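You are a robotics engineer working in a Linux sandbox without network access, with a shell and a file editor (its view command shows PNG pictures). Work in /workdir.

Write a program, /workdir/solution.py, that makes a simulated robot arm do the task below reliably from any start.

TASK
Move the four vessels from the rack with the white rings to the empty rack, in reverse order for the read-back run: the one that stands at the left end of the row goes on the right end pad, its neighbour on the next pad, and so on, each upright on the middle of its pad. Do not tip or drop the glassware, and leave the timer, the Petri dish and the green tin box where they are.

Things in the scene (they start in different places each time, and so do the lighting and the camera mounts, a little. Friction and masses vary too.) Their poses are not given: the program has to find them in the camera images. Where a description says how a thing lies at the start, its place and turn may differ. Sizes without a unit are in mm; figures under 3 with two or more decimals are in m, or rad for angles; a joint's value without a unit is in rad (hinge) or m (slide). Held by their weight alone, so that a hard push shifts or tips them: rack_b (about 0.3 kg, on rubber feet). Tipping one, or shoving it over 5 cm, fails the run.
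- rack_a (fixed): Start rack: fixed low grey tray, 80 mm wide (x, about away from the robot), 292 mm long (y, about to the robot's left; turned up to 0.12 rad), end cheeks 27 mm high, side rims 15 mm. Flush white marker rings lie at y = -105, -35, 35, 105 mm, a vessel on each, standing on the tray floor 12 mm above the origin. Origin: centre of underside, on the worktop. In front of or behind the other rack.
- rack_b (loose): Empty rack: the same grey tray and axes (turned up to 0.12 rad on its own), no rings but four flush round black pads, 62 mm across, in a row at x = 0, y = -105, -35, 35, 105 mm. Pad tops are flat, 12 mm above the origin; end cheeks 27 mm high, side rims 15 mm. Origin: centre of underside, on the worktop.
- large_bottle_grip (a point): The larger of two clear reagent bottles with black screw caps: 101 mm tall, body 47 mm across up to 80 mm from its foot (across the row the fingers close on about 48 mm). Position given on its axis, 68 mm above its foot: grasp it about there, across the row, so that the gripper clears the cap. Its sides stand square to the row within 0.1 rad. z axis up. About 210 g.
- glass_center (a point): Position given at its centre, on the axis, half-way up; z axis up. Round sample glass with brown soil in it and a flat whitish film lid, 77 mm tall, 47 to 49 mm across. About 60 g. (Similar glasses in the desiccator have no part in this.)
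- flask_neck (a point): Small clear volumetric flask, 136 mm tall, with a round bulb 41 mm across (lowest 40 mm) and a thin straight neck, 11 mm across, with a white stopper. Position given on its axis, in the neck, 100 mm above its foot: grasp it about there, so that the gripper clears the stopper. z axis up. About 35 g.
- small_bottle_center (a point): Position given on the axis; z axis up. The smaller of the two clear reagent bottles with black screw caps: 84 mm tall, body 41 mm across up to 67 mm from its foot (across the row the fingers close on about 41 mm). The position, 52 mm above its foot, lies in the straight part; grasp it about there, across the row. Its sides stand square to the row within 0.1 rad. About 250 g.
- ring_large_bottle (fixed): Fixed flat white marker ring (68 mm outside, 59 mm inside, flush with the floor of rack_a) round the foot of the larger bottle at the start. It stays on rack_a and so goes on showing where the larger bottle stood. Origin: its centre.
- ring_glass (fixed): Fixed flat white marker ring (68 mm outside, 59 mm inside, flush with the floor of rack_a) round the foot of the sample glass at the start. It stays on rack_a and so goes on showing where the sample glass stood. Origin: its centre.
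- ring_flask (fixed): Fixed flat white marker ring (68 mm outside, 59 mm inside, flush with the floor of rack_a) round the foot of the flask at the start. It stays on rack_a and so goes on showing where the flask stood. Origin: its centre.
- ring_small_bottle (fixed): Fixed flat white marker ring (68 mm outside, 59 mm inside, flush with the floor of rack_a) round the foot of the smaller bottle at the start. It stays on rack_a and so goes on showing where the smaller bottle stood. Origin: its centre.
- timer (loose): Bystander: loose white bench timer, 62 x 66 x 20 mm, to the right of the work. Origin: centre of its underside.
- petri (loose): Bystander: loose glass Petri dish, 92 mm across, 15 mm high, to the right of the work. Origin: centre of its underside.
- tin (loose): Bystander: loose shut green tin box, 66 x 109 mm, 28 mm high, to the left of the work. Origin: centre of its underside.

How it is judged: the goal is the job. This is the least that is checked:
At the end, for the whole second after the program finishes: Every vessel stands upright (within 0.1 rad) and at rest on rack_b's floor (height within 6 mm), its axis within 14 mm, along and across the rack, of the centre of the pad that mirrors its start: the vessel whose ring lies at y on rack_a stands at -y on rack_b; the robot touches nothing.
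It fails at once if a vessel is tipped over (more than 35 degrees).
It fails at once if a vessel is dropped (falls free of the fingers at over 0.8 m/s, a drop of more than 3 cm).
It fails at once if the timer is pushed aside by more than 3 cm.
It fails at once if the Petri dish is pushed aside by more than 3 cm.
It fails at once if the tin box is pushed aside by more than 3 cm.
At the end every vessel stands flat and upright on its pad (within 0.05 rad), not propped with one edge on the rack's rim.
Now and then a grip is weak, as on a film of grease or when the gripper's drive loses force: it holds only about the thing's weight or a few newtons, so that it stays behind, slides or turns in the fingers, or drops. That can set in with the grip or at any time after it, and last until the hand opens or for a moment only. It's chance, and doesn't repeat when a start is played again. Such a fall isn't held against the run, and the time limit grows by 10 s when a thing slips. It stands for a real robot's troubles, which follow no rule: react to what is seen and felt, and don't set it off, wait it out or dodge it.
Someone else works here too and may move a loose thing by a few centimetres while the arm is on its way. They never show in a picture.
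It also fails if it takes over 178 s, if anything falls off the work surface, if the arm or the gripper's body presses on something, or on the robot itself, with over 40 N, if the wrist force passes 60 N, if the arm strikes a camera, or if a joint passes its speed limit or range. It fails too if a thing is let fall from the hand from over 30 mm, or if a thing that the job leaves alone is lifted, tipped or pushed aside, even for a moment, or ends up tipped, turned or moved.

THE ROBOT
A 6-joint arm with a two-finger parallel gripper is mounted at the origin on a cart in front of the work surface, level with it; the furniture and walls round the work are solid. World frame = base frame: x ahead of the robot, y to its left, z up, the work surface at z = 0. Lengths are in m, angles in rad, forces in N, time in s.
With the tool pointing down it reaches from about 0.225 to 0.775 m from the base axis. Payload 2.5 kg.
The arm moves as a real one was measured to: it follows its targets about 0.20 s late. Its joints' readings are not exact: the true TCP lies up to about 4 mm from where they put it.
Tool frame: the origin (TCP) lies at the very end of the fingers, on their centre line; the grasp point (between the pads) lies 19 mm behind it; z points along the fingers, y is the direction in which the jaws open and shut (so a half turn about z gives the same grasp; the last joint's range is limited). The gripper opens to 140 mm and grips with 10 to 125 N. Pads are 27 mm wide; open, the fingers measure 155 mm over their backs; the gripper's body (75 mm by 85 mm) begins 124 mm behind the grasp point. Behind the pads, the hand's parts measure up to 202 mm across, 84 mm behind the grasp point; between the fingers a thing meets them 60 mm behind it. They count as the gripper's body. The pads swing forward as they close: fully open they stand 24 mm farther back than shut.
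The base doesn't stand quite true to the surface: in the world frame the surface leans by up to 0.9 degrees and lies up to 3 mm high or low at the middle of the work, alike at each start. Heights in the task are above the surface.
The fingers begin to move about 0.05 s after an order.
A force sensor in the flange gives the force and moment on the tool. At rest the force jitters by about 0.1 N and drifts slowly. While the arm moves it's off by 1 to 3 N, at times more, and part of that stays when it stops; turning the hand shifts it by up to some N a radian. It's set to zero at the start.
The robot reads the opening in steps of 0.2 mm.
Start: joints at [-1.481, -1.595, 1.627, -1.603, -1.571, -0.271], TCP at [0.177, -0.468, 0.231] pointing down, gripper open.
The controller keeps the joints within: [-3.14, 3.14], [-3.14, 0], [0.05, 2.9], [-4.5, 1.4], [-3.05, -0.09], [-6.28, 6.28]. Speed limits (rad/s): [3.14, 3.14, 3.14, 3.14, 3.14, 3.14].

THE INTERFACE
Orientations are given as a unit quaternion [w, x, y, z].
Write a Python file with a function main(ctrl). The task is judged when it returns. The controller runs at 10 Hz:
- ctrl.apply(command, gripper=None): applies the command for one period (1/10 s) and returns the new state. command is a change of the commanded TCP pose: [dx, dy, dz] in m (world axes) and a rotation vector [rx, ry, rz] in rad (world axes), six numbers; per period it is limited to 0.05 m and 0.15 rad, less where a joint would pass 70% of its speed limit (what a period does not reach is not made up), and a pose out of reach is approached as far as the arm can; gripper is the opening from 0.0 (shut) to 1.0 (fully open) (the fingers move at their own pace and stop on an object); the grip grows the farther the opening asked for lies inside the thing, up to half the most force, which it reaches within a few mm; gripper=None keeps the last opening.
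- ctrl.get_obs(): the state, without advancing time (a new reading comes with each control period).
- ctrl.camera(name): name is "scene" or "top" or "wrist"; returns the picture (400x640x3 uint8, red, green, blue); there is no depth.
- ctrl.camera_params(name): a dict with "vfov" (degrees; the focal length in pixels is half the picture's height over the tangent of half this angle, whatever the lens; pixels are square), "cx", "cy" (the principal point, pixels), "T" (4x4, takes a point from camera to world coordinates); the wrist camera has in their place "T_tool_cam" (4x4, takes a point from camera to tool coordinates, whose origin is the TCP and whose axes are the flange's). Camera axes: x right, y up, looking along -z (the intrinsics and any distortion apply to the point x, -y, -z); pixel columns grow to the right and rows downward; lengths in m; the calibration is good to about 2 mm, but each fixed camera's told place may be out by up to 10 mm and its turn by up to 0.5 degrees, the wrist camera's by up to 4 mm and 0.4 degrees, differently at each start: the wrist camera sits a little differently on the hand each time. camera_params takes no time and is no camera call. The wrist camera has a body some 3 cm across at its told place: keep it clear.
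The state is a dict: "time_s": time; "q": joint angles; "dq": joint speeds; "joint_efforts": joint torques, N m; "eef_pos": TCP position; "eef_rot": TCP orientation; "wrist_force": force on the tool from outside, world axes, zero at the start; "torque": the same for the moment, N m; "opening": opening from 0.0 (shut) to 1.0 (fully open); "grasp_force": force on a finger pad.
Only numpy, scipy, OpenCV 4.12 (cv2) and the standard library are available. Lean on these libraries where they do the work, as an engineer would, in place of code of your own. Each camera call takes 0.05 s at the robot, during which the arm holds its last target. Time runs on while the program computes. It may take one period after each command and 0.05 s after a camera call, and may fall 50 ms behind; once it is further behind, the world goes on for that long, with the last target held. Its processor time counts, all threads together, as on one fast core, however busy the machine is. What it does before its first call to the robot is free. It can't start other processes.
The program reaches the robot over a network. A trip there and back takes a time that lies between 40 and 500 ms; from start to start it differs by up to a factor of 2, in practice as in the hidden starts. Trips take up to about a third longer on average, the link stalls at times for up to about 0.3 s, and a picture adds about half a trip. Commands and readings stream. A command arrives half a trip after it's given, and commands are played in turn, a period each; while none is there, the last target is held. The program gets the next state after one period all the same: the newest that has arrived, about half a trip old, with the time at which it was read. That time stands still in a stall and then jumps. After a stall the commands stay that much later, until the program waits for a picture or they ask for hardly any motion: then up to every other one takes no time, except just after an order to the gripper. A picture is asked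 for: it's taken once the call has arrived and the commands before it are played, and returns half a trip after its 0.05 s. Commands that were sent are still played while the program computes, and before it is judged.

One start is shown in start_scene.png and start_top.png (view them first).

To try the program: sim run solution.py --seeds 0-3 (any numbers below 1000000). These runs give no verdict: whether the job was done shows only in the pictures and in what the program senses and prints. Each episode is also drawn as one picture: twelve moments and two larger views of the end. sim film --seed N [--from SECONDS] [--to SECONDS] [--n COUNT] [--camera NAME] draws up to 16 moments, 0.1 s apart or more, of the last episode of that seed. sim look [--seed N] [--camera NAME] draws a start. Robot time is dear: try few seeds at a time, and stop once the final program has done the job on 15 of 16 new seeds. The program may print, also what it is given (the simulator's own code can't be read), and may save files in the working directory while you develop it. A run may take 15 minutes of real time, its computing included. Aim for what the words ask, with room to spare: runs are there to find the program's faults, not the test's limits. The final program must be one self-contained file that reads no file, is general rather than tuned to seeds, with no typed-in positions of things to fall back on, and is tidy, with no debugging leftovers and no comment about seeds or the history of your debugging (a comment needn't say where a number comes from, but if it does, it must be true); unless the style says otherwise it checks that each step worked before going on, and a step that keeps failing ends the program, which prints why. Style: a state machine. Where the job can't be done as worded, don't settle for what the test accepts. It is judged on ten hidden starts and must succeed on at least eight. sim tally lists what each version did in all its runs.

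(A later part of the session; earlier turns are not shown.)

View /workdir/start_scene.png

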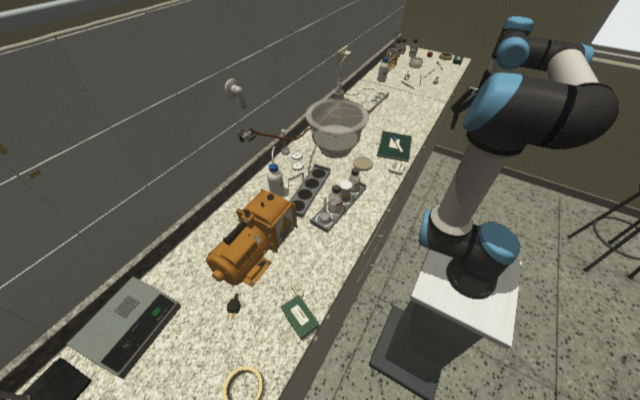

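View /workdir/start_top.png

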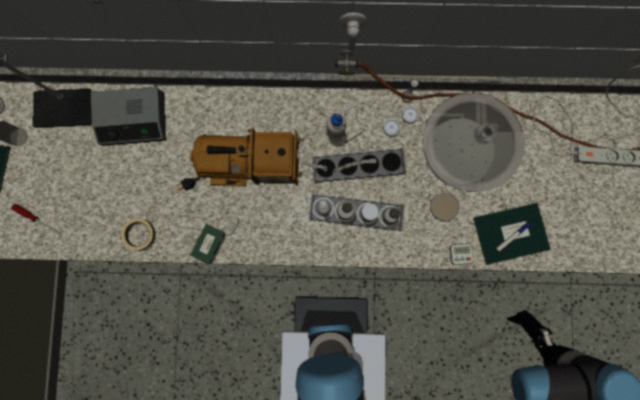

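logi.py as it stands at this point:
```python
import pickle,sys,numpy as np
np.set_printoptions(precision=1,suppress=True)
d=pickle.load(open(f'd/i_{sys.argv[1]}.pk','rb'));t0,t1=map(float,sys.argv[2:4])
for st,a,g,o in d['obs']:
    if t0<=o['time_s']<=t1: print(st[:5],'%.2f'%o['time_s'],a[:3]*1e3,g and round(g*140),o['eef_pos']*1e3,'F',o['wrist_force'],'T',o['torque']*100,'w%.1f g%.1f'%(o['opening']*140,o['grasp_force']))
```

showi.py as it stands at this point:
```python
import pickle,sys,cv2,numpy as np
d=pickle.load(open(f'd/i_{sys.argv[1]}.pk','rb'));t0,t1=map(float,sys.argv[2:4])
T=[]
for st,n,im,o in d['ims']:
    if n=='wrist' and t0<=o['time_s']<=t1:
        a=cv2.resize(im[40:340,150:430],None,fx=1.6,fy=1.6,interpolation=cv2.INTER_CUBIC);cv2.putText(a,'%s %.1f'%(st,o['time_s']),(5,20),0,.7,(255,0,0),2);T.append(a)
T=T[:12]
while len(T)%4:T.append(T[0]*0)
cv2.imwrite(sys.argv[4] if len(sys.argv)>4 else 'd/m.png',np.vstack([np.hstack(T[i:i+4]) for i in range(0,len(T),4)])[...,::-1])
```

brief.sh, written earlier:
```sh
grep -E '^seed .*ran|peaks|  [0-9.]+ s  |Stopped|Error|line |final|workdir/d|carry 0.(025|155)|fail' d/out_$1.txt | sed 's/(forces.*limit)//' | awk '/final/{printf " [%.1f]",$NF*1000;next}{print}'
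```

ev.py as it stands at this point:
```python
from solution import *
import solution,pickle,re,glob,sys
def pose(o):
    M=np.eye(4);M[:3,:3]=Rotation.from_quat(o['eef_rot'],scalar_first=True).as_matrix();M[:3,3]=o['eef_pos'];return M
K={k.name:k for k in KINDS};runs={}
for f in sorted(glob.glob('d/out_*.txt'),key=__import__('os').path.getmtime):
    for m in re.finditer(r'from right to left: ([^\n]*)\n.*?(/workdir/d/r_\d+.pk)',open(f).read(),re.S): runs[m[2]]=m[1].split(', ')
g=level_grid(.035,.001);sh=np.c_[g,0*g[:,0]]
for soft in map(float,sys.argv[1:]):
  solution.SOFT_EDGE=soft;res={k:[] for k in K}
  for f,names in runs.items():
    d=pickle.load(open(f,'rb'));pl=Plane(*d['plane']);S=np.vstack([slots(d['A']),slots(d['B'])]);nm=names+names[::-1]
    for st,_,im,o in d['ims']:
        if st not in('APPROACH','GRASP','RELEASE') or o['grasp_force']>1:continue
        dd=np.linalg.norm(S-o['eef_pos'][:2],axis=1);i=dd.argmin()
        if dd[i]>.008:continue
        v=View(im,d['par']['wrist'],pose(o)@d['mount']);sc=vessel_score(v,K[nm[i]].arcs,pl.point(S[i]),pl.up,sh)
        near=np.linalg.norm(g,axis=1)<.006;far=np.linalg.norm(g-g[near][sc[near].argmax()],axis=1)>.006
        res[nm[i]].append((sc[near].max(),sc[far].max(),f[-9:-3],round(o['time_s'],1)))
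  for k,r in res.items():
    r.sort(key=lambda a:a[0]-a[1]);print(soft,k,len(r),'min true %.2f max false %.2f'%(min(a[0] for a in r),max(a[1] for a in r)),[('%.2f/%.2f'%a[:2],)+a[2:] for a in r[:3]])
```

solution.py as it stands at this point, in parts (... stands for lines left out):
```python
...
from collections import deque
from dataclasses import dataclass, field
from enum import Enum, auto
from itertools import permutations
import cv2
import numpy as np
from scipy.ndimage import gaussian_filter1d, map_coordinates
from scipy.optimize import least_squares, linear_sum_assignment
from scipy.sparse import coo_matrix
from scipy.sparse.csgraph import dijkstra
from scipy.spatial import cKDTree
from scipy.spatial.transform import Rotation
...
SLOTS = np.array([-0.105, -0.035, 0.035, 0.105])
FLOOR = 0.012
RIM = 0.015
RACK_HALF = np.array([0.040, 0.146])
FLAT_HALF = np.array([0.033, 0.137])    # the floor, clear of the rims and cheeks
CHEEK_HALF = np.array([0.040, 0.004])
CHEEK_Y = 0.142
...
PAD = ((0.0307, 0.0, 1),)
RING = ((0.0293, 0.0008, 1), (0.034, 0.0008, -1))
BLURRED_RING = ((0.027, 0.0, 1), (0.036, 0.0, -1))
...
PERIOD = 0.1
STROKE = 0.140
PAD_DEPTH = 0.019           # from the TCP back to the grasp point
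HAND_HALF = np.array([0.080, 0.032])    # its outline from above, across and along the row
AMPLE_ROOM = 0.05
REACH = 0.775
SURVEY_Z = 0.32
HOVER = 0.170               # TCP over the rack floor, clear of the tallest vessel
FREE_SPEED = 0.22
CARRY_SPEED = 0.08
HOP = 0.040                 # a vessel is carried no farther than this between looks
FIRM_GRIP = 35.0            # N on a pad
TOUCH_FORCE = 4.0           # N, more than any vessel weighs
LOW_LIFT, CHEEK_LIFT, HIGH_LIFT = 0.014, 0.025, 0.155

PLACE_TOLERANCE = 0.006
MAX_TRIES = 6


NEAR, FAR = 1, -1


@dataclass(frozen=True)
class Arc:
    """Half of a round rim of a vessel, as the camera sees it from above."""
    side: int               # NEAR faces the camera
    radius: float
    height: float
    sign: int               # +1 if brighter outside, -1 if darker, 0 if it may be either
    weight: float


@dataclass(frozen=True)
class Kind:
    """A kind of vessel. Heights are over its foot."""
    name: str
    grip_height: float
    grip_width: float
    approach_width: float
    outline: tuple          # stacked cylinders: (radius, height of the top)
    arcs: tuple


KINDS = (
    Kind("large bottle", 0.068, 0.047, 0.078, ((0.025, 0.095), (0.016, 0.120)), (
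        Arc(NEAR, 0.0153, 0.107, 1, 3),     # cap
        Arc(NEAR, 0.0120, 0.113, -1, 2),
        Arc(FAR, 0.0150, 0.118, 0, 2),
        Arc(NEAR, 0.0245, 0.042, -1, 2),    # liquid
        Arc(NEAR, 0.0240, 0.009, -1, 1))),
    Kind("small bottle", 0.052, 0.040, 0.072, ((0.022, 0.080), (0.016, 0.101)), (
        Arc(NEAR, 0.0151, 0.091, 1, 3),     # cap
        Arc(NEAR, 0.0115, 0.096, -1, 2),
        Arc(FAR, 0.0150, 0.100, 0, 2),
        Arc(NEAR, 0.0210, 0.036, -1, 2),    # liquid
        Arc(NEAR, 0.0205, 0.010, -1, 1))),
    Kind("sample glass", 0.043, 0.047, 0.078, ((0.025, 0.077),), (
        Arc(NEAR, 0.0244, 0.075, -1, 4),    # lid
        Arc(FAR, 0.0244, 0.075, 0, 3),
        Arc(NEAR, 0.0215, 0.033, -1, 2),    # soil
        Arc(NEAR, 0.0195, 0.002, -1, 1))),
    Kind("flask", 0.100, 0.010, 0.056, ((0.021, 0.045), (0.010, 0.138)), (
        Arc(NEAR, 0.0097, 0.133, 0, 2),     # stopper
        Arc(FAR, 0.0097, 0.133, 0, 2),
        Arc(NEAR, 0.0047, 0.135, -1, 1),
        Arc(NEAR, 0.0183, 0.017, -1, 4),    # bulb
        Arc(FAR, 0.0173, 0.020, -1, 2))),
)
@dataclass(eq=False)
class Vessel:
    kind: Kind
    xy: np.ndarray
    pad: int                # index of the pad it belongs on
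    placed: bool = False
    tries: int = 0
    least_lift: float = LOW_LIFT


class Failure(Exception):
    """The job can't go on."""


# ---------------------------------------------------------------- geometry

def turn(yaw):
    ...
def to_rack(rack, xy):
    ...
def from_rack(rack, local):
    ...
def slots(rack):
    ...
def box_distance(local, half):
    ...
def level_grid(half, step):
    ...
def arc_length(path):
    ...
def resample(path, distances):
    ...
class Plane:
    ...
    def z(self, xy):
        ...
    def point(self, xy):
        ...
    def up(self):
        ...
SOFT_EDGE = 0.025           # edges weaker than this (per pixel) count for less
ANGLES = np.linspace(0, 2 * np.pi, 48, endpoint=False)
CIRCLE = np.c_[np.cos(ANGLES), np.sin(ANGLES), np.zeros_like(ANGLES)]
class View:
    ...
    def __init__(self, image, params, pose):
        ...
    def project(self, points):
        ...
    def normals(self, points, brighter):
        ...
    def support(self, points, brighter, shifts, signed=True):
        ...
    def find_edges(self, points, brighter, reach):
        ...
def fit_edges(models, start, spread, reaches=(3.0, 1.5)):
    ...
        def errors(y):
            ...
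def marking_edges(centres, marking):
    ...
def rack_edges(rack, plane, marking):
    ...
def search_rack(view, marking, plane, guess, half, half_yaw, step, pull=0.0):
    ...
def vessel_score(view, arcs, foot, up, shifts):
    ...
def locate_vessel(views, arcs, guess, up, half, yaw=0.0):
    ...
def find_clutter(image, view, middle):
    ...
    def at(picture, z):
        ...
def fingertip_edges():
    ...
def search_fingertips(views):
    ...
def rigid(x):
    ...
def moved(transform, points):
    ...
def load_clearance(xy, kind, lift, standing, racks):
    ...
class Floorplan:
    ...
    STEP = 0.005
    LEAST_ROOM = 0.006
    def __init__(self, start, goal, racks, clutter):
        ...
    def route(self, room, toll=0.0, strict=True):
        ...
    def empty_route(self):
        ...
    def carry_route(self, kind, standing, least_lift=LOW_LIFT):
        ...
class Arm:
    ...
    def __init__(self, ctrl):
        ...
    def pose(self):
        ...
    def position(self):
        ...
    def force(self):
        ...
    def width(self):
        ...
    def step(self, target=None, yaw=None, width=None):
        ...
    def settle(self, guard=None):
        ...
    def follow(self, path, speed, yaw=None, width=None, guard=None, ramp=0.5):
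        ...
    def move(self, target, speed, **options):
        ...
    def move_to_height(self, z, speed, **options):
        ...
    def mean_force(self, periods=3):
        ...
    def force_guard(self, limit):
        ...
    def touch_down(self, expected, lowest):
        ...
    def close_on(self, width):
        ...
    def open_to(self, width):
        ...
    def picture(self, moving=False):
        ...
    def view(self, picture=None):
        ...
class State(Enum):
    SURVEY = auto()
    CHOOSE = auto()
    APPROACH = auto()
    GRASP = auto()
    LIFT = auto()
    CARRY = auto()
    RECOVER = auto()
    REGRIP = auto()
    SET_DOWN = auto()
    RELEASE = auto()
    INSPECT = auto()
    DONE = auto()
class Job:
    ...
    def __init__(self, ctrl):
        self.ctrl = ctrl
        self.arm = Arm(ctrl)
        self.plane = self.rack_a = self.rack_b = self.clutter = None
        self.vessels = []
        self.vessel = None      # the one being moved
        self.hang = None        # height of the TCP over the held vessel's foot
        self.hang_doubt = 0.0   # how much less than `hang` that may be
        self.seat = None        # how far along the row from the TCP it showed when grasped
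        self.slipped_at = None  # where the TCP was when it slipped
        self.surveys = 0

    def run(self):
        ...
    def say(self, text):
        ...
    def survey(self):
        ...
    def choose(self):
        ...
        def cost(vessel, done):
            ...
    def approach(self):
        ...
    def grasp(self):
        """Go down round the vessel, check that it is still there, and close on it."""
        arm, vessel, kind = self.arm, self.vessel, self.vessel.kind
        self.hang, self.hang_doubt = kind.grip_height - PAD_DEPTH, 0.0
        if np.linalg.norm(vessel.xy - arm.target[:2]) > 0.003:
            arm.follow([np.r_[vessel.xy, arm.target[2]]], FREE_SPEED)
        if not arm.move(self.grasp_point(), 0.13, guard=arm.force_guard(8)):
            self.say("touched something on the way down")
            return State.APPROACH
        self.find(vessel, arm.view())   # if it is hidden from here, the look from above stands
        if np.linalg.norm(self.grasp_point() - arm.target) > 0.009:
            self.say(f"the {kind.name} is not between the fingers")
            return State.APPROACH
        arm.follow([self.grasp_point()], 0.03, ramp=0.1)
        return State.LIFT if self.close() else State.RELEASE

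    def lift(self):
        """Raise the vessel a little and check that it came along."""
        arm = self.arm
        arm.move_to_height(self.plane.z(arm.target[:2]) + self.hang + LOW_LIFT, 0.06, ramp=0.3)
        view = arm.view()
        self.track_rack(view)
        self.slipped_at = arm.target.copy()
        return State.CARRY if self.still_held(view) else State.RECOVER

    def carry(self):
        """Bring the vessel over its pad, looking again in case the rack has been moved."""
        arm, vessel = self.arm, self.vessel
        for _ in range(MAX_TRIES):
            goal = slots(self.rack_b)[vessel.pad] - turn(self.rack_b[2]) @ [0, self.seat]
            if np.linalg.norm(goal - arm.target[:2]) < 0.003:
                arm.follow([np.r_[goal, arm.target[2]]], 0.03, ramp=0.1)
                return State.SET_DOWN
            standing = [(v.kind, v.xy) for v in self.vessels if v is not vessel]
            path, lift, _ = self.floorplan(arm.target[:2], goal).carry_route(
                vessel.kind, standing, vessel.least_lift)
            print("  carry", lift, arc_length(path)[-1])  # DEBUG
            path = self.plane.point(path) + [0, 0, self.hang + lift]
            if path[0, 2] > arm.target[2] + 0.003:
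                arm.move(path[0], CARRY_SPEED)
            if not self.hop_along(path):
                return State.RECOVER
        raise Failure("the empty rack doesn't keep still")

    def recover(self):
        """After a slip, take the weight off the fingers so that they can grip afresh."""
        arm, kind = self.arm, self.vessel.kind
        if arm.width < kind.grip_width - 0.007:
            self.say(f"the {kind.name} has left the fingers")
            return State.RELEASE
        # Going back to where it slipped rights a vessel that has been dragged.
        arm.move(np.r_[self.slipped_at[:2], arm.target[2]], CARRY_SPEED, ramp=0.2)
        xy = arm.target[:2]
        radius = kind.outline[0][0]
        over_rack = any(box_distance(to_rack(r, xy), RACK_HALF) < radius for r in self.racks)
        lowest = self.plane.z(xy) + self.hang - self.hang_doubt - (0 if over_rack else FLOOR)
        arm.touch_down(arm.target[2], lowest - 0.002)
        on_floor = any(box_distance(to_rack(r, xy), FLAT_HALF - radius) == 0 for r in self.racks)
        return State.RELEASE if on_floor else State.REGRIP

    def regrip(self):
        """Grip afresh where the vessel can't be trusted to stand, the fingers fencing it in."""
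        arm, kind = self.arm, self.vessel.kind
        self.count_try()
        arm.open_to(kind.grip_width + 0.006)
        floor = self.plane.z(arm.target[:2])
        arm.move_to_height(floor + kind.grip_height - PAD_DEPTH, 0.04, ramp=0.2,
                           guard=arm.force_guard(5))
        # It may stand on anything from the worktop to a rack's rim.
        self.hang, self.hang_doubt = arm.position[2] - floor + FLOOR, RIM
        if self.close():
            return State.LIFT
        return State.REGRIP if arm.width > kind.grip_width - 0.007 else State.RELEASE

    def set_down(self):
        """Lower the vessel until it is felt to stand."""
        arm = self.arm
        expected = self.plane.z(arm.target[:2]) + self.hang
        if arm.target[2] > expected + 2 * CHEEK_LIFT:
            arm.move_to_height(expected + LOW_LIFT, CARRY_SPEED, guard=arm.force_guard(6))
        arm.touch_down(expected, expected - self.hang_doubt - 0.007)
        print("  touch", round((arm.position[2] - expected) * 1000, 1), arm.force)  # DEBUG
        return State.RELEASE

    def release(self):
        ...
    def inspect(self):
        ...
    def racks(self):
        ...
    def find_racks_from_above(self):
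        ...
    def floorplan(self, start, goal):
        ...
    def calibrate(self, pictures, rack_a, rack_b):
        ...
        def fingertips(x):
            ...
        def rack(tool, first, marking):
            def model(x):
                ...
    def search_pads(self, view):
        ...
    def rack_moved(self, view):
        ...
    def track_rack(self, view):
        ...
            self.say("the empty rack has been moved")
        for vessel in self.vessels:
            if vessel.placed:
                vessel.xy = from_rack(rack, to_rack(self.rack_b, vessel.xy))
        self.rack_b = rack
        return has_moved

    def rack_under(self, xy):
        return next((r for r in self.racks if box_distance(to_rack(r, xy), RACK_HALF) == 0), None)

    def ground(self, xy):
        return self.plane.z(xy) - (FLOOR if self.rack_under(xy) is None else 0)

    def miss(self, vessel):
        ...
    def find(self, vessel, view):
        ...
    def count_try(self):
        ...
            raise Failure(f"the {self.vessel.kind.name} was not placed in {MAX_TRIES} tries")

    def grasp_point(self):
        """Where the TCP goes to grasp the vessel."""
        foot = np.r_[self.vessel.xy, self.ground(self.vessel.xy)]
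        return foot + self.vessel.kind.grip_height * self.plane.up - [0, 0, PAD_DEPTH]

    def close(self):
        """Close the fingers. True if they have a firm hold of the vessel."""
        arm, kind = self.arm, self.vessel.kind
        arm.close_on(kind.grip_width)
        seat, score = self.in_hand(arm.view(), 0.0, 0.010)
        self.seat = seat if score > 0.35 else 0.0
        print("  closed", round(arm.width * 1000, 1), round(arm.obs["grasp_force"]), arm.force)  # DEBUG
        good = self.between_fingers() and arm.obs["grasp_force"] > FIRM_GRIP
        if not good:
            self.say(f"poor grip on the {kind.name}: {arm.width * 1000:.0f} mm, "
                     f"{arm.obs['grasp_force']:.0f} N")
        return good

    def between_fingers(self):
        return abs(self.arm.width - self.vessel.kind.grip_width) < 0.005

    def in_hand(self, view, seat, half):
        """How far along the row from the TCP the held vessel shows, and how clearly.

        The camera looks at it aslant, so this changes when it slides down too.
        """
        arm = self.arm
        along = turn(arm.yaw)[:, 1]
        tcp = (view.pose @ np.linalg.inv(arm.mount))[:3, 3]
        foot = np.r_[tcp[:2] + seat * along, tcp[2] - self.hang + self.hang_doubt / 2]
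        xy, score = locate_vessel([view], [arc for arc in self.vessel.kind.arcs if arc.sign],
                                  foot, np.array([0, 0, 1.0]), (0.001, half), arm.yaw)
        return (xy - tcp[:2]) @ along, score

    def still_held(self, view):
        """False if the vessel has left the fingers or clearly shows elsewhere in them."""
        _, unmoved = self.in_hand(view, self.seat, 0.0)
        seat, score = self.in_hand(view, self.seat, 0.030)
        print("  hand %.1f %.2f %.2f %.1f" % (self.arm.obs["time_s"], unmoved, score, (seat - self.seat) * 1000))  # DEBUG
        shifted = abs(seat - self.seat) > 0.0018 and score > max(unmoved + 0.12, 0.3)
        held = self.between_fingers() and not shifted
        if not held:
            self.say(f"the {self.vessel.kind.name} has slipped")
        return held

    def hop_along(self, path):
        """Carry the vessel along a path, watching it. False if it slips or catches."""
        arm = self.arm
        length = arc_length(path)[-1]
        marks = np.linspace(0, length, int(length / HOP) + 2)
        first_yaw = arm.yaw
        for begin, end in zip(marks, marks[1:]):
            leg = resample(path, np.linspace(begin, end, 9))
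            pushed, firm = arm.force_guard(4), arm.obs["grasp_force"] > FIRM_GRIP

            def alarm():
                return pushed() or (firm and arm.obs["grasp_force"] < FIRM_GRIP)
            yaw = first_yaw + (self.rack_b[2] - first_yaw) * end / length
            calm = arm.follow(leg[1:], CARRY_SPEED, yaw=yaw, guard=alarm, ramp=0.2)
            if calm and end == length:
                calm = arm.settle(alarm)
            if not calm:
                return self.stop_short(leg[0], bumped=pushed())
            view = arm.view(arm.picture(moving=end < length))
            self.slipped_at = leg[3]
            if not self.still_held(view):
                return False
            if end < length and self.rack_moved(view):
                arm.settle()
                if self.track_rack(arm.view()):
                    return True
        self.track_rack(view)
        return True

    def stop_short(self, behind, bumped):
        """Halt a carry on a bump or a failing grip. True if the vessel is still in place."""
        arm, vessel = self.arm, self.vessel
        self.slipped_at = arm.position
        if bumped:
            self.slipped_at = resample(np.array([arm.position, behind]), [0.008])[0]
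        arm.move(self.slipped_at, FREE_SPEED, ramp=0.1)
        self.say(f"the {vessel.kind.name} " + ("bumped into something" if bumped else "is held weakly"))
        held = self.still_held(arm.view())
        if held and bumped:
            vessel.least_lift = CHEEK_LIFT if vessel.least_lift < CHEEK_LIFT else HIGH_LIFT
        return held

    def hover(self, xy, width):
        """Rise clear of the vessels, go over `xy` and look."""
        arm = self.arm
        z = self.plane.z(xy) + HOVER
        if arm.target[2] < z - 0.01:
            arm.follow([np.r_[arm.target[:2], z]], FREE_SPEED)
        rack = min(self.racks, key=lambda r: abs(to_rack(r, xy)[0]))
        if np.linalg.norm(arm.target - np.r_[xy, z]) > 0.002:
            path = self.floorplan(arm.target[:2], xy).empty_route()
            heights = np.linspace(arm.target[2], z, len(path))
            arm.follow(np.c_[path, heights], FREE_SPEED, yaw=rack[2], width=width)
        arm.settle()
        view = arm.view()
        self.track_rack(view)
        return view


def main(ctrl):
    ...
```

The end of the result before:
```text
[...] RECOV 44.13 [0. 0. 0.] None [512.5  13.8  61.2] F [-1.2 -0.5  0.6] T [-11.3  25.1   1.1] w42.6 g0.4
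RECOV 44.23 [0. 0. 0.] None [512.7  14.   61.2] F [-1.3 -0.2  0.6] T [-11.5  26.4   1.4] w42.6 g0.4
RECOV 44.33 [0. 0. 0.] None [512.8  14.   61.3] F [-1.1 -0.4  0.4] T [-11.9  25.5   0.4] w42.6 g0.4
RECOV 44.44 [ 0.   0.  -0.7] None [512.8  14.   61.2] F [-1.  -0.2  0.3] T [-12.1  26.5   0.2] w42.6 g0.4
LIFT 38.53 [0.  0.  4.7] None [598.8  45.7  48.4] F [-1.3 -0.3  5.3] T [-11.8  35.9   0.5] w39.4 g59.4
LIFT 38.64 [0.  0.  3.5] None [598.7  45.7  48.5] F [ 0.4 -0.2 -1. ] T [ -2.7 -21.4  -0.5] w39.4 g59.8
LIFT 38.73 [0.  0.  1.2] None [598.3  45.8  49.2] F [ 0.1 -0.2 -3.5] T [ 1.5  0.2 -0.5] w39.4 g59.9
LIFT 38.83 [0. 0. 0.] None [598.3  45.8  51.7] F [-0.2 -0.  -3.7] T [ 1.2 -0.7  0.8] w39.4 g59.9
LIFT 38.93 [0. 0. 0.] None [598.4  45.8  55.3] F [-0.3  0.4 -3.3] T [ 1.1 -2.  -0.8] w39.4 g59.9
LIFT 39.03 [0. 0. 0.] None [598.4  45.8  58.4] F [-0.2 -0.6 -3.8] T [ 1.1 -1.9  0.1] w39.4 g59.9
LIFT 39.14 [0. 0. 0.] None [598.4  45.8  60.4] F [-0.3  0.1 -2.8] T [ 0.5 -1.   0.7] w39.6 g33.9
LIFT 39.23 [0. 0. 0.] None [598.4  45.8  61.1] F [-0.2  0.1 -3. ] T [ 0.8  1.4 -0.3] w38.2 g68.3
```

```bash
cd /workdir; python3 - <<'E'
s=open('solution.py').read()
def rep(a,b):
    global s
    assert s.count(a)==1,(s.count(a),a)
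    s=s.replace(a,b)
def between(a,b,new):
    global s
    i=s.index(a); j=s.index(b,i); s=s[:i]+new+s[j:]
rep("class Failure(Exception):",'''@dataclass(frozen=True)
class Seat:
    """Where a vessel shows in the hand."""
    along: float = 0.0      # from the TCP, along the row
    sunk: float = 0.0       # below the height it is taken to hang at
    score: float = 0.0


class Failure(Exception):''')
rep('''        self.seat = None        # how far along the row from the TCP it showed when grasped
''','''        self.seat = None        # where it showed in the hand when grasped
        self.lifted_force = 0.0  # upward wrist force with the vessel lifted
        self.sunk = 0.0         # how far it had sunk in the hand at the last look
''')
rep("turn(self.rack_b[2]) @ [0, self.seat]","turn(self.rack_b[2]) @ [0, self.seat.along]")
rep("        return State.LIFT if self.close() else State.RELEASE\n","        return self.close()\n")
rep('''        self.slipped_at = arm.target.copy()
''','''        self.slipped_at, self.lifted_force = arm.target.copy(), arm.force[2]
''')
between("    def recover(self)","    def set_down",'''    def recover(self):
        """After a slip, stand the vessel up where it is, so that the fingers can grip afresh."""
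        arm, kind = self.arm, self.vessel.kind
        if arm.width < kind.grip_width - 0.007:
            self.say(f"the {kind.name} has left the fingers")
            return State.RELEASE
        # Dragging along the row tilts it, and going back rights it. Across the row the
        # fingers hold it upright, and going back could jam it against a rack.
        row = turn(self.nearest_rack(arm.target[:2])[2])[:, 1]
        back = (self.slipped_at - arm.target)[:2] @ row * row
        if not arm.move(arm.target + np.r_[back, 0], 0.04, ramp=0.2, guard=arm.force_guard(6)):
            arm.move(arm.position, FREE_SPEED, ramp=0.1)
        lowest, _ = self.support_heights()
        standing = lowest + self.hang + self.sunk - 0.002
        if arm.target[2] > standing + 0.003:
            arm.touch_down(arm.target[2], standing)
        return State.REGRIP

    def regrip(self):
        """Open a little, the fingers fencing the vessel in, centre on it and grip afresh."""
        arm, vessel, kind = self.arm, self.vessel, self.vessel.kind
        self.count_try()
        vessel.regrips += 1
        arm.open_to(kind.grip_width + 0.004 + 0.005 * min(vessel.regrips, 3))
        z = self.plane.z(arm.target[:2]) + kind.grip_height - PAD_DEPTH
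        if not arm.move_to_height(z, 0.05, ramp=0.2, guard=arm.force_guard(6)):
            arm.move(arm.position + [0, 0, 0.002], FREE_SPEED, ramp=0.1)
        lowest, highest = self.support_heights()
        self.hang, self.hang_doubt = arm.target[2] - lowest, highest - lowest
        seat = self.in_hand(arm.view(), 0.0, 0.035, self.possible_sinkings(), across=0.006)
        print("  regrip", seat, self.hang_doubt)  # DEBUG
        if seat.score > 0.3 and abs(seat.along) > 0.002:
            arm.move(arm.target + np.r_[turn(arm.yaw) @ [0, seat.along], 0], 0.04, ramp=0.2)
        return self.close()

''')
rep("    least_lift: float = LOW_LIFT\n","    regrips: int = 0\n    least_lift: float = LOW_LIFT\n")
between("    def close(self)","    def hop_along",'''    def close(self):
        """Close the fingers, check the grip and name the next state."""
        arm, kind = self.arm, self.vessel.kind
        arm.close_on(kind.grip_width)
        seat = self.in_hand(arm.view(), 0.0, 0.016, self.possible_sinkings())
        self.seat = seat if seat.score > 0.35 else Seat()
        print("  closed", round(arm.width * 1000, 1), round(arm.obs["grasp_force"]), arm.force, seat)  # DEBUG
        if not self.between_fingers():
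            self.say(f"missed the {kind.name}: the fingers are {arm.width * 1000:.0f} mm apart")
            return State.RELEASE
        if arm.obs["grasp_force"] < FIRM_GRIP:
            self.say(f"weak grip on the {kind.name}: {arm.obs['grasp_force']:.0f} N")
            return State.REGRIP
        return State.LIFT

    def between_fingers(self):
        return abs(self.arm.width - self.vessel.kind.grip_width) < 0.006

    def support_heights(self):
        """The lowest and the highest that the surface under the hand may be."""
        xy, radius = self.arm.target[:2], self.vessel.kind.outline[0][0]
        floor = self.plane.z(xy)
        worktop = floor - FLOOR
        local = to_rack(self.nearest_rack(xy), xy)
        if box_distance(local, RACK_HALF - radius / 2) == 0:
            return floor, floor if box_distance(local, FLAT_HALF - radius) == 0 else worktop + RIM
        return worktop, worktop if box_distance(local, RACK_HALF) > radius + 0.003 else worktop + RIM

    def possible_sinkings(self):
        return np.arange(0, -self.hang_doubt - 0.001, -0.003)

    def in_hand(self, view, along, half, sinkings, across=0.001):
        """The best Seat for the vessel within `half` of `along`, among these sinkings."""
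        arm = self.arm
        row = turn(arm.yaw)[:, 1]
        tcp = (view.pose @ np.linalg.inv(arm.mount))[:3, 3]
        arcs = [arc for arc in self.vessel.kind.arcs if arc.sign]   # the fingers hide the others
        seats = []
        for sunk in sinkings:
            foot = np.r_[tcp[:2] + along * row, tcp[2] - self.hang - sunk]
            xy, score = locate_vessel([view], arcs, foot, np.array([0, 0, 1.0]), (across, half), arm.yaw)
            seats.append(Seat((xy - tcp[:2]) @ row, sunk, score))
        return max(seats, key=lambda seat: seat.score)

    def still_held(self, view):
        """False if the vessel has left the fingers or moved in them.

        One that is merely hidden counts as held as long as its weight is felt.
        """
        same = self.in_hand(view, self.seat.along, 0.0, [self.seat.sunk])
        best = same
        if same.score < max(0.85 * self.seat.score, 0.35):
            best = self.in_hand(view, self.seat.along, 0.030,
                                self.seat.sunk + np.arange(0, 0.033, 0.004), across=0.002)
        print("  hand %.1f %.2f %.2f %.1f %.0f" % (self.arm.obs["time_s"], same.score, best.score, (best.along - self.seat.along) * 1000, best.sunk * 1000), round(self.arm.force[2] - self.lifted_force, 1))  # DEBUG
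        shifted = best.score > max(same.score + 0.13, 0.3)
        unloaded = same.score < 0.3 and self.arm.force[2] > self.lifted_force + 1.5
        self.sunk = best.sunk if shifted else 0.0
        held = self.between_fingers() and not shifted and not unloaded
        if not held:
            self.say(f"the {self.vessel.kind.name} has slipped")
        return held

''')
rep("self.slipped_at = leg[3]","self.slipped_at = leg[4]")
rep("behind]), [0.008])[0]","behind]), [0.004])[0]")
rep("        rack = min(self.racks, key=lambda r: abs(to_rack(r, xy)[0]))\n","")
rep("yaw=rack[2], width=width","yaw=self.nearest_rack(xy)[2], width=width")
between("    def rack_under","    def miss",'''    def nearest_rack(self, xy):
        return min(self.racks, key=lambda rack: box_distance(to_rack(rack, xy), RACK_HALF))

    def ground(self, xy):
        on_rack = box_distance(to_rack(self.nearest_rack(xy), xy), RACK_HALF) == 0
        return self.plane.z(xy) - (0 if on_rack else FLOOR)

''')
rep("MAX_TRIES = 6","MAX_TRIES = 7")
open('solution.py','w').write(s)
E
cat > ev2.py <<'E'
exec(open('ev.py').read().split("g=level_grid")[0])
import io,contextlib,time
n=0
for f,names in runs.items():
    d=pickle.load(open(f,'rb'));pl=Plane(*d['plane']);S=np.vstack([slots(d['A']),slots(d['B'])]);nm=names+names[::-1]
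    class C:
        def get_obs(s): return d['obs'][0][3]
        def camera_params(s,n): return d['par'][n]
    j=Job(C());j.arm.mount=d['mount'];j.plane=pl;j.rack_a=d['A'];j.rack_b=d['B'];skip=0
    for st,_,im,o in d['ims']:
        if _!='wrist' or o['grasp_force']<1:continue
        j.arm.obs=o;x=j.arm.pose()[:3,0];j.arm.yaw=np.arctan2(x[0],-x[1]);v=j.arm.view((im,j.arm.pose()))
        if st=='REGRIP':skip=1
        elif st=='GRASP':
            dd=np.linalg.norm(S-o['eef_pos'][:2],axis=1);skip=0
            if dd.min()<.008:j.vessel=Vessel(K[nm[dd.argmin()]],None,0)
            j.hang=j.vessel.kind.grip_height-PAD_DEPTH;j.seat=j.in_hand(v,0,.016,[0])
        elif not skip:
            if st=='LIFT':j.lifted_force=o['wrist_force'][2]
            b=io.StringIO()
            with contextlib.redirect_stdout(b): h=j.still_held(v)
            w=b.getvalue().split();n+=1
            if not h or float(w[3])-float(w[2])>.05 or float(w[2])<.35 or abs(float(w[6]))>1.2:print(f[-9:-3],j.vessel.kind.name,'%.2f'%j.seat.score,' '.join(w))
print(n)
E
python3 ev2.py; sed -i "s/'large bottle':2.9,'small bottle':3.1,'sample glass':2.3,'flask':2.0/'large bottle':3.3,'small bottle':3.0,'sample glass':2.3,'flask':2.6/" inj.txt;  bash inj.sh 12-15 > /dev/null; bash brief.sh 12-15 inj
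```

```text
142563 large bottle 0.60 hand 88.2 0.30 0.30 0.0 0 0.0
142563 sample glass 0.66 hand 111.2 0.21 0.21 3.0 8 0.0
142693 small bottle 0.60 hand 87.2 0.33 0.35 3.8 12 0.7
140573 small bottle 0.54 hand 16.5 0.19 0.19 0.0 0 0.1
140573 large bottle 0.56 hand 80.4 0.27 0.31 2.0 0 0.0
405
seed 12: ran (148.0 s, 4.41 s of it while the program computed)
  peaks : {'wrist_N': 23.55, 'joint_speed': 0.25}
       8.4 s  from right to left: large bottle, sample glass, flask, small bottle
      19.8 s  INJECT large bottle grease [ 0.5822 -0.1141  0.078 ] [-3.5573  7.102 ]
      20.6 s  the large bottle has slipped
      28.6 s  weak grip on the large bottle: 23 N
      49.1 s  large bottle placed, 2.1 mm off centre
      59.9 s  INJECT sample glass drive [ 0.6059 -0.0838  0.0533] [-6.4006  3.2029]
      60.5 s  the sample glass has slipped
      87.8 s  sample glass placed, 2.0 mm off centre
      96.1 s  the small bottle has slipped
      102.0 s  INJECT small bottle drive [0.6633 0.0396 0.0631] [-7.3607 -1.9894]
     103.3 s  the small bottle is held weakly
     103.8 s  the small bottle has slipped
     122.6 s  small bottle placed, 2.3 mm off centre
     142.7 s  flask placed, 2.2 mm off centre
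 [1.8] [2.0] [2.2] [2.5]     146.2 s  all four vessels stand on their pads
    /workdir/d/i_142558.pk
seed 13: ran (143.62 s, 4.35 s of it while the program computed)
  peaks : {'wrist_N': 25.21, 'joint_speed': 0.26}; upsets: ['rack_b was moved 32 mm at 6.8 s']
       7.6 s  from right to left: large bottle, sample glass, flask, small bottle
      16.0 s  INJECT large bottle grease [ 0.639  -0.1543  0.0798] [-7.3834  1.3872]
      16.5 s  the large bottle has slipped
      47.3 s  large bottle placed, 2.2 mm off centre
      57.7 s  INJECT sample glass grease [ 0.5824 -0.0747  0.0536] [-6.9083  3.4541]
      58.4 s  the sample glass has slipped
      76.5 s  sample glass placed, 2.0 mm off centre
      82.6 s  weak grip on the small bottle: 24 N
      89.8 s  INJECT small bottle drive [0.5383 0.005  0.0615] [-3.3547 -1.6773]
      91.2 s  the small bottle has slipped
     107.9 s  weak grip on the small bottle: 32 N
     111.9 s  the empty rack has been moved
     120.2 s  small bottle placed, 1.2 mm off centre
     138.7 s  flask placed, 1.3 mm off centre
 [2.0] [2.1] [1.3] [1.6]     141.9 s  all four vessels stand on their pads
    /workdir/d/i_140573.pk
seed 14: ran (135.82 s, 3.84 s of it while the program computed)
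  peaks : {'wrist_N': 23.65, 'joint_speed': 0.26}
       8.0 s  from right to left: large bottle, flask, sample glass, small bottle
      18.7 s  INJECT large bottle grease [ 0.5385 -0.1438  0.0791] [-6.0505  5.0084]
      19.6 s  the large bottle has slipped
      42.0 s  large bottle placed, 0.8 mm off centre
      52.4 s  INJECT small bottle grease [0.5086 0.0118 0.0614] [-6.9231 -3.4616]
      53.1 s  the small bottle has slipped
      72.1 s  the empty rack has been moved
      82.6 s  small bottle placed, 1.1 mm off centre
      94.2 s  INJECT sample glass grease [ 0.4895 -0.0324  0.0526] [-6.8227 -1.7995]
      96.7 s  the sample glass has slipped
     111.3 s  sample glass placed, 2.2 mm off centre
     130.9 s  flask placed, 1.8 mm off centre
 [1.4] [1.6] [2.2] [1.0]     134.1 s  all four vessels stand on their pads
    /workdir/d/i_139566.pk
seed 15: ran (113.39 s, 4.49 s of it while the program computed)
  peaks : {'wrist_N': 13.9, 'joint_speed': 0.27}
       8.1 s  from right to left: flask, large bottle, small bottle, sample glass
      17.6 s  INJECT flask grease [0.5386 0.0205 0.1099] [6.6333 0.8083]
      28.1 s  flask placed, 2.6 mm off centre
      38.6 s  INJECT large bottle drive [0.5678 0.0062 0.0784] [ 6.4858 -3.2428]
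      39.2 s  the large bottle has slipped
      46.8 s  weak grip on the large bottle: 10 N
      57.8 s  large bottle placed, 0.9 mm off centre
      68.9 s  INJECT small bottle grease [0.4924 0.0246 0.0613] [ 6.7663 -3.4961]
      81.3 s  small bottle placed, 2.1 mm off centre
     108.2 s  sample glass placed, 1.8 mm off centre
 [2.7] [1.0] [2.7] [2.1]     111.7 s  all four vessels stand on their pads
    /workdir/d/i_139602.pk
```

```bash
cd /workdir; f=d/inj_12-15.txt; sed -n '/^seed 12:/,/^seed 13:/p' $f | grep -B8 -A12 '96.1 s'; python3 logi.py 142558 93.8 96.3 | cut -c1-120; sed -n '/^seed 13:/,/^seed 14:/p' $f | sed -n '/89.8 s/,/120.2 s/p'; sed -n '/^seed 14:/,/^seed 15:/p' $f | sed -n '/52.4 s/,/72.1 s/p;/94.2 s/,/96.7 s/p'; sed -n '/^seed 15:/,$p' $f | sed -n '/17.6 s/,/28.1 s/p;/68.9 s/,/81.3 s/p' | grep -v rack; python3 showi.py 139566 52 76
```

View /workdir/d/m.png

```text
      rack [0.75 0.78 0.61 0.26] [-1.5  0.   0. ]
      find small bottle 0.7 0.7 [ 0. -1.] [ 0. -1.]
    90.5 GRASP
      find small bottle 0.55 0.55 [ 0.2 -0.3] [ 0.2 -0.2]
      closed 39.4 59 [-1.4692  0.852   4.1964] Seat(along=np.float64(-0.0012499999999999877), sunk=np.float64(0.0), score=np.float64(0.600681918449944))
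    94.6 LIFT
      rack [0.56 0.68 0.55 0.45] [0. 0. 0.]
      hand 96.1 0.35 0.67 1.8 16 0.0
      96.1 s  the small bottle has slipped
    96.1 RECOVER
    96.5 REGRIP
      regrip Seat(along=np.float64(-0.0004999999999999774), sunk=np.float64(0.0), score=np.float64(0.6446549045175809)) 0.0
      closed 38.8 62 [-1.1425  1.0859  3.5149] Seat(along=np.float64(-0.0004999999999999878), sunk=np.float64(0.0), score=np.float64(0.6008900426401662))
    100.2 LIFT
      rack [0.66 0.77 0.54 0.4 ] [0. 0. 0.]
      hand 101.8 0.61 0.61 -0.3 0 0.0
    101.8 CARRY
      carry 0.014 0.22891113650992811
      102.0 s  INJECT small bottle drive [0.6633 0.0396 0.0631] [-7.3607 -1.9894]
     103.3 s  the small bottle is held weakly
      hand 103.8 0.21 0.68 -0.7 12 3.5
GRASP 93.85 [0. 0. 0.] 37 [674.6  41.2  49.4] F [-0.4  0.6  0.6] T [-0.5  0.8  1.6] w42.2 g4.4
GRASP 93.95 [0. 0. 0.] 31 [674.7  41.1  49.5] F [-1.3  0.9  2. ] T [-3.8 14.   0.9] w41.2 g19.1
GRASP 94.05 [0. 0. 0.] None [674.7  41.1  49.6] F [-1.3  1.   2.9] T [-6.3 23.4  1.2] w40.4 g36.2
GRASP 94.15 [0. 0. 0.] None [674.8  41.1  49.7] F [-1.7  0.7  4.5] T [-6.  25.8  1.7] w39.4 g59.5
LIFT 94.72 [0.  0.  1.2] None [674.8  41.1  49.7] F [-1.6  0.9  4.4] T [-6.9 26.2  2.3] w39.4 g59.5
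LIFT 94.83 [0.  0.  3.5] None [674.8  41.1  49.7] F [-1.6  0.8  4.3] T [-6.1 25.9  1.8] w39.4 g59.5
LIFT 94.92 [0.  0.  4.7] None [674.8  41.1  49.7] F [-1.6  0.8  4.2] T [-8.1 26.9  1.7] w39.4 g59.5
LIFT 95.03 [0.  0.  3.5] None [674.8  41.1  49.8] F [-0.3  0.6  1.3] T [ -7.8 -17.1   1.1] w39.4 g59.6
LIFT 95.12 [0.  0.  1.2] None [674.4  41.2  50. ] F [-0.6  0.6 -3.3] T [-3.  -1.7  2.7] w39.4 g59.9
LIFT 95.22 [0. 0. 0.] None [674.3  41.2  52.1] F [-0.6  0.5 -3.8] T [-1.7 -2.1  1.4] w39.4 g59.9
LIFT 95.33 [0. 0. 0.] None [674.4  41.2  55.6] F [-0.6  1.1 -3.2] T [-3.3 -4.   2.8] w39.4 g59.9
LIFT 95.42 [0. 0. 0.] None [674.4  41.2  59. ] F [-0.6  0.7 -3.2] T [-1.  -5.3  1.4] w39.4 g59.9
LIFT 95.53 [0. 0. 0.] None [674.4  41.2  61.3] F [-0.8  0.7 -2.8] T [-2.7 -3.8  2.4] w39.6 g34.7
LIFT 95.62 [0. 0. 0.] None [674.5  41.2  62.4] F [ 0.4  1.5 -0.4] T [ 21.2 -27.6   1.3] w39.6 g23.0
RECOV 96.30 [0. 0. 0.] None [674.5  41.2  63.1] F [-0.2  0.9 -1.9] T [ -2.  -15.3   2.1] w39.4 g27.2
      89.8 s  INJECT small bottle drive [0.5383 0.005  0.0615] [-3.3547 -1.6773]
      hand 90.2 0.58 0.58 -0.7 0 3.0
      rack [0.66 0.72 0.39 0.17] [1.5 1.5 0. ]
      hand 91.2 0.21 0.29 9.8 32 6.1
      91.2 s  the small bottle has slipped
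    91.2 RECOVER
    104.4 REGRIP
      regrip Seat(along=np.float64(0.0025000000000000317), sunk=np.float64(0.0), score=np.float64(0.5758565969091889)) 0.015
      closed 39.4 32 [3.1781 1.407  0.4422] Seat(along=np.float64(-0.00024999999999998195), sunk=np.float64(0.0), score=np.float64(0.5740584415410578))
     107.9 s  weak grip on the small bottle: 32 N
    107.9 REGRIP
      regrip Seat(along=np.float64(-0.0007499999999999761), sunk=np.float64(-0.003), score=np.float64(0.6052413577743139)) 0.014999999999999998
      closed 38.0 62 [1.537  1.832  6.9645] Seat(along=np.float64(1.9049736263726193e-17), sunk=np.float64(0.0), score=np.float64(0.5799156702450678))
    110.3 LIFT
      rack [ 0.77  0.78  0.27 -0.11] [-19.5   1.5 -40. ]
     111.9 s  the empty rack has been moved
      hand 111.9 0.57 0.57 0.0 0 0.0
    111.9 CARRY
      carry 0.014 0.10293480039685865
      hand 112.9 0.57 0.57 -0.3 0 0.2
      rack [ 0.83  0.5   0.08 -0.03] [  3.   0. -20.]
      hand 113.9 0.56 0.56 -0.3 0 0.5
      rack [0.54 0.19 0.24 0.09] [1.5 1.5 0. ]
      hand 115.4 0.54 0.54 -0.3 0 0.2
      rack [0.39 0.13 0.21 0.  ] [0. 0. 0.]
    115.6 SET_DOWN
      touch 1.3 [-2.5628  3.4514 12.2641]
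    117.6 RELEASE
      rack [ 0.39  0.72  0.6  -0.16] [0. 0. 0.]
      find small bottle 0.74 0.74 [1.2 0.3] [1.3 0.3]
     120.2 s  small bottle placed, 1.2 mm off centre
      52.4 s  INJECT small bottle grease [0.5086 0.0118 0.0614] [-6.9231 -3.4616]
      hand 53.1 0.17 0.61 1.5 24 7.0
      53.1 s  the small bottle has slipped
    53.1 RECOVER
    66.3 REGRIP
      regrip Seat(along=np.float64(0.00425000000000003), sunk=np.float64(0.0), score=np.float64(0.5877586667099087)) 0.015
      closed 38.0 61 [-0.9011  0.7375 12.8178] Seat(along=np.float64(0.0037500000000000194), sunk=np.float64(0.0), score=np.float64(0.5395869830923439))
    70.4 LIFT
      rack [0.49 0.67 0.69 0.3 ] [-12.   0.  20.]
      72.1 s  the empty rack has been moved
      94.2 s  INJECT sample glass grease [ 0.4895 -0.0324  0.0526] [-6.8227 -1.7995]
      hand 95.0 0.63 0.63 0.3 0 1.1
      rack [0.36 0.64 0.19 0.16] [1.5 1.5 0. ]
      hand 96.7 0.39 0.74 7.3 8 1.2
      96.7 s  the sample glass has slipped
      17.6 s  INJECT flask grease [0.5386 0.0205 0.1099] [6.6333 0.8083]
      hand 18.3 0.70 0.70 0.3 0 -0.0
      hand 19.2 0.69 0.69 0.3 0 0.3
      hand 20.2 0.73 0.73 0.3 0 0.3
      hand 21.7 0.62 0.62 0.2 0 0.7
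    21.9 SET_DOWN
      touch -6.8 [ 0.8973 -0.5065  0.7021]
    25.8 RELEASE
      find flask 0.73 0.73 [ 1. -3.] [ 1. -3.]
      28.1 s  flask placed, 2.6 mm off centre
      68.9 s  INJECT small bottle grease [0.4924 0.0246 0.0613] [ 6.7663 -3.4961]
      hand 69.5 0.60 0.60 0.3 0 -0.4
      hand 70.4 0.60 0.60 0.2 0 -0.5
      hand 71.4 0.60 0.60 0.3 0 -0.2
      hand 72.4 0.61 0.61 0.3 0 -0.0
      hand 73.3 0.61 0.61 0.2 0 -0.3
      hand 74.8 0.35 0.47 1.5 12 1.5
    75.0 SET_DOWN
      touch -6.8 [ 0.1923 -0.5419  1.2929]
    78.9 RELEASE
      find small bottle 0.7 0.7 [-0.2  1.5] [-0.2  1.5]
      81.3 s  small bottle placed, 2.1 mm off centre
```

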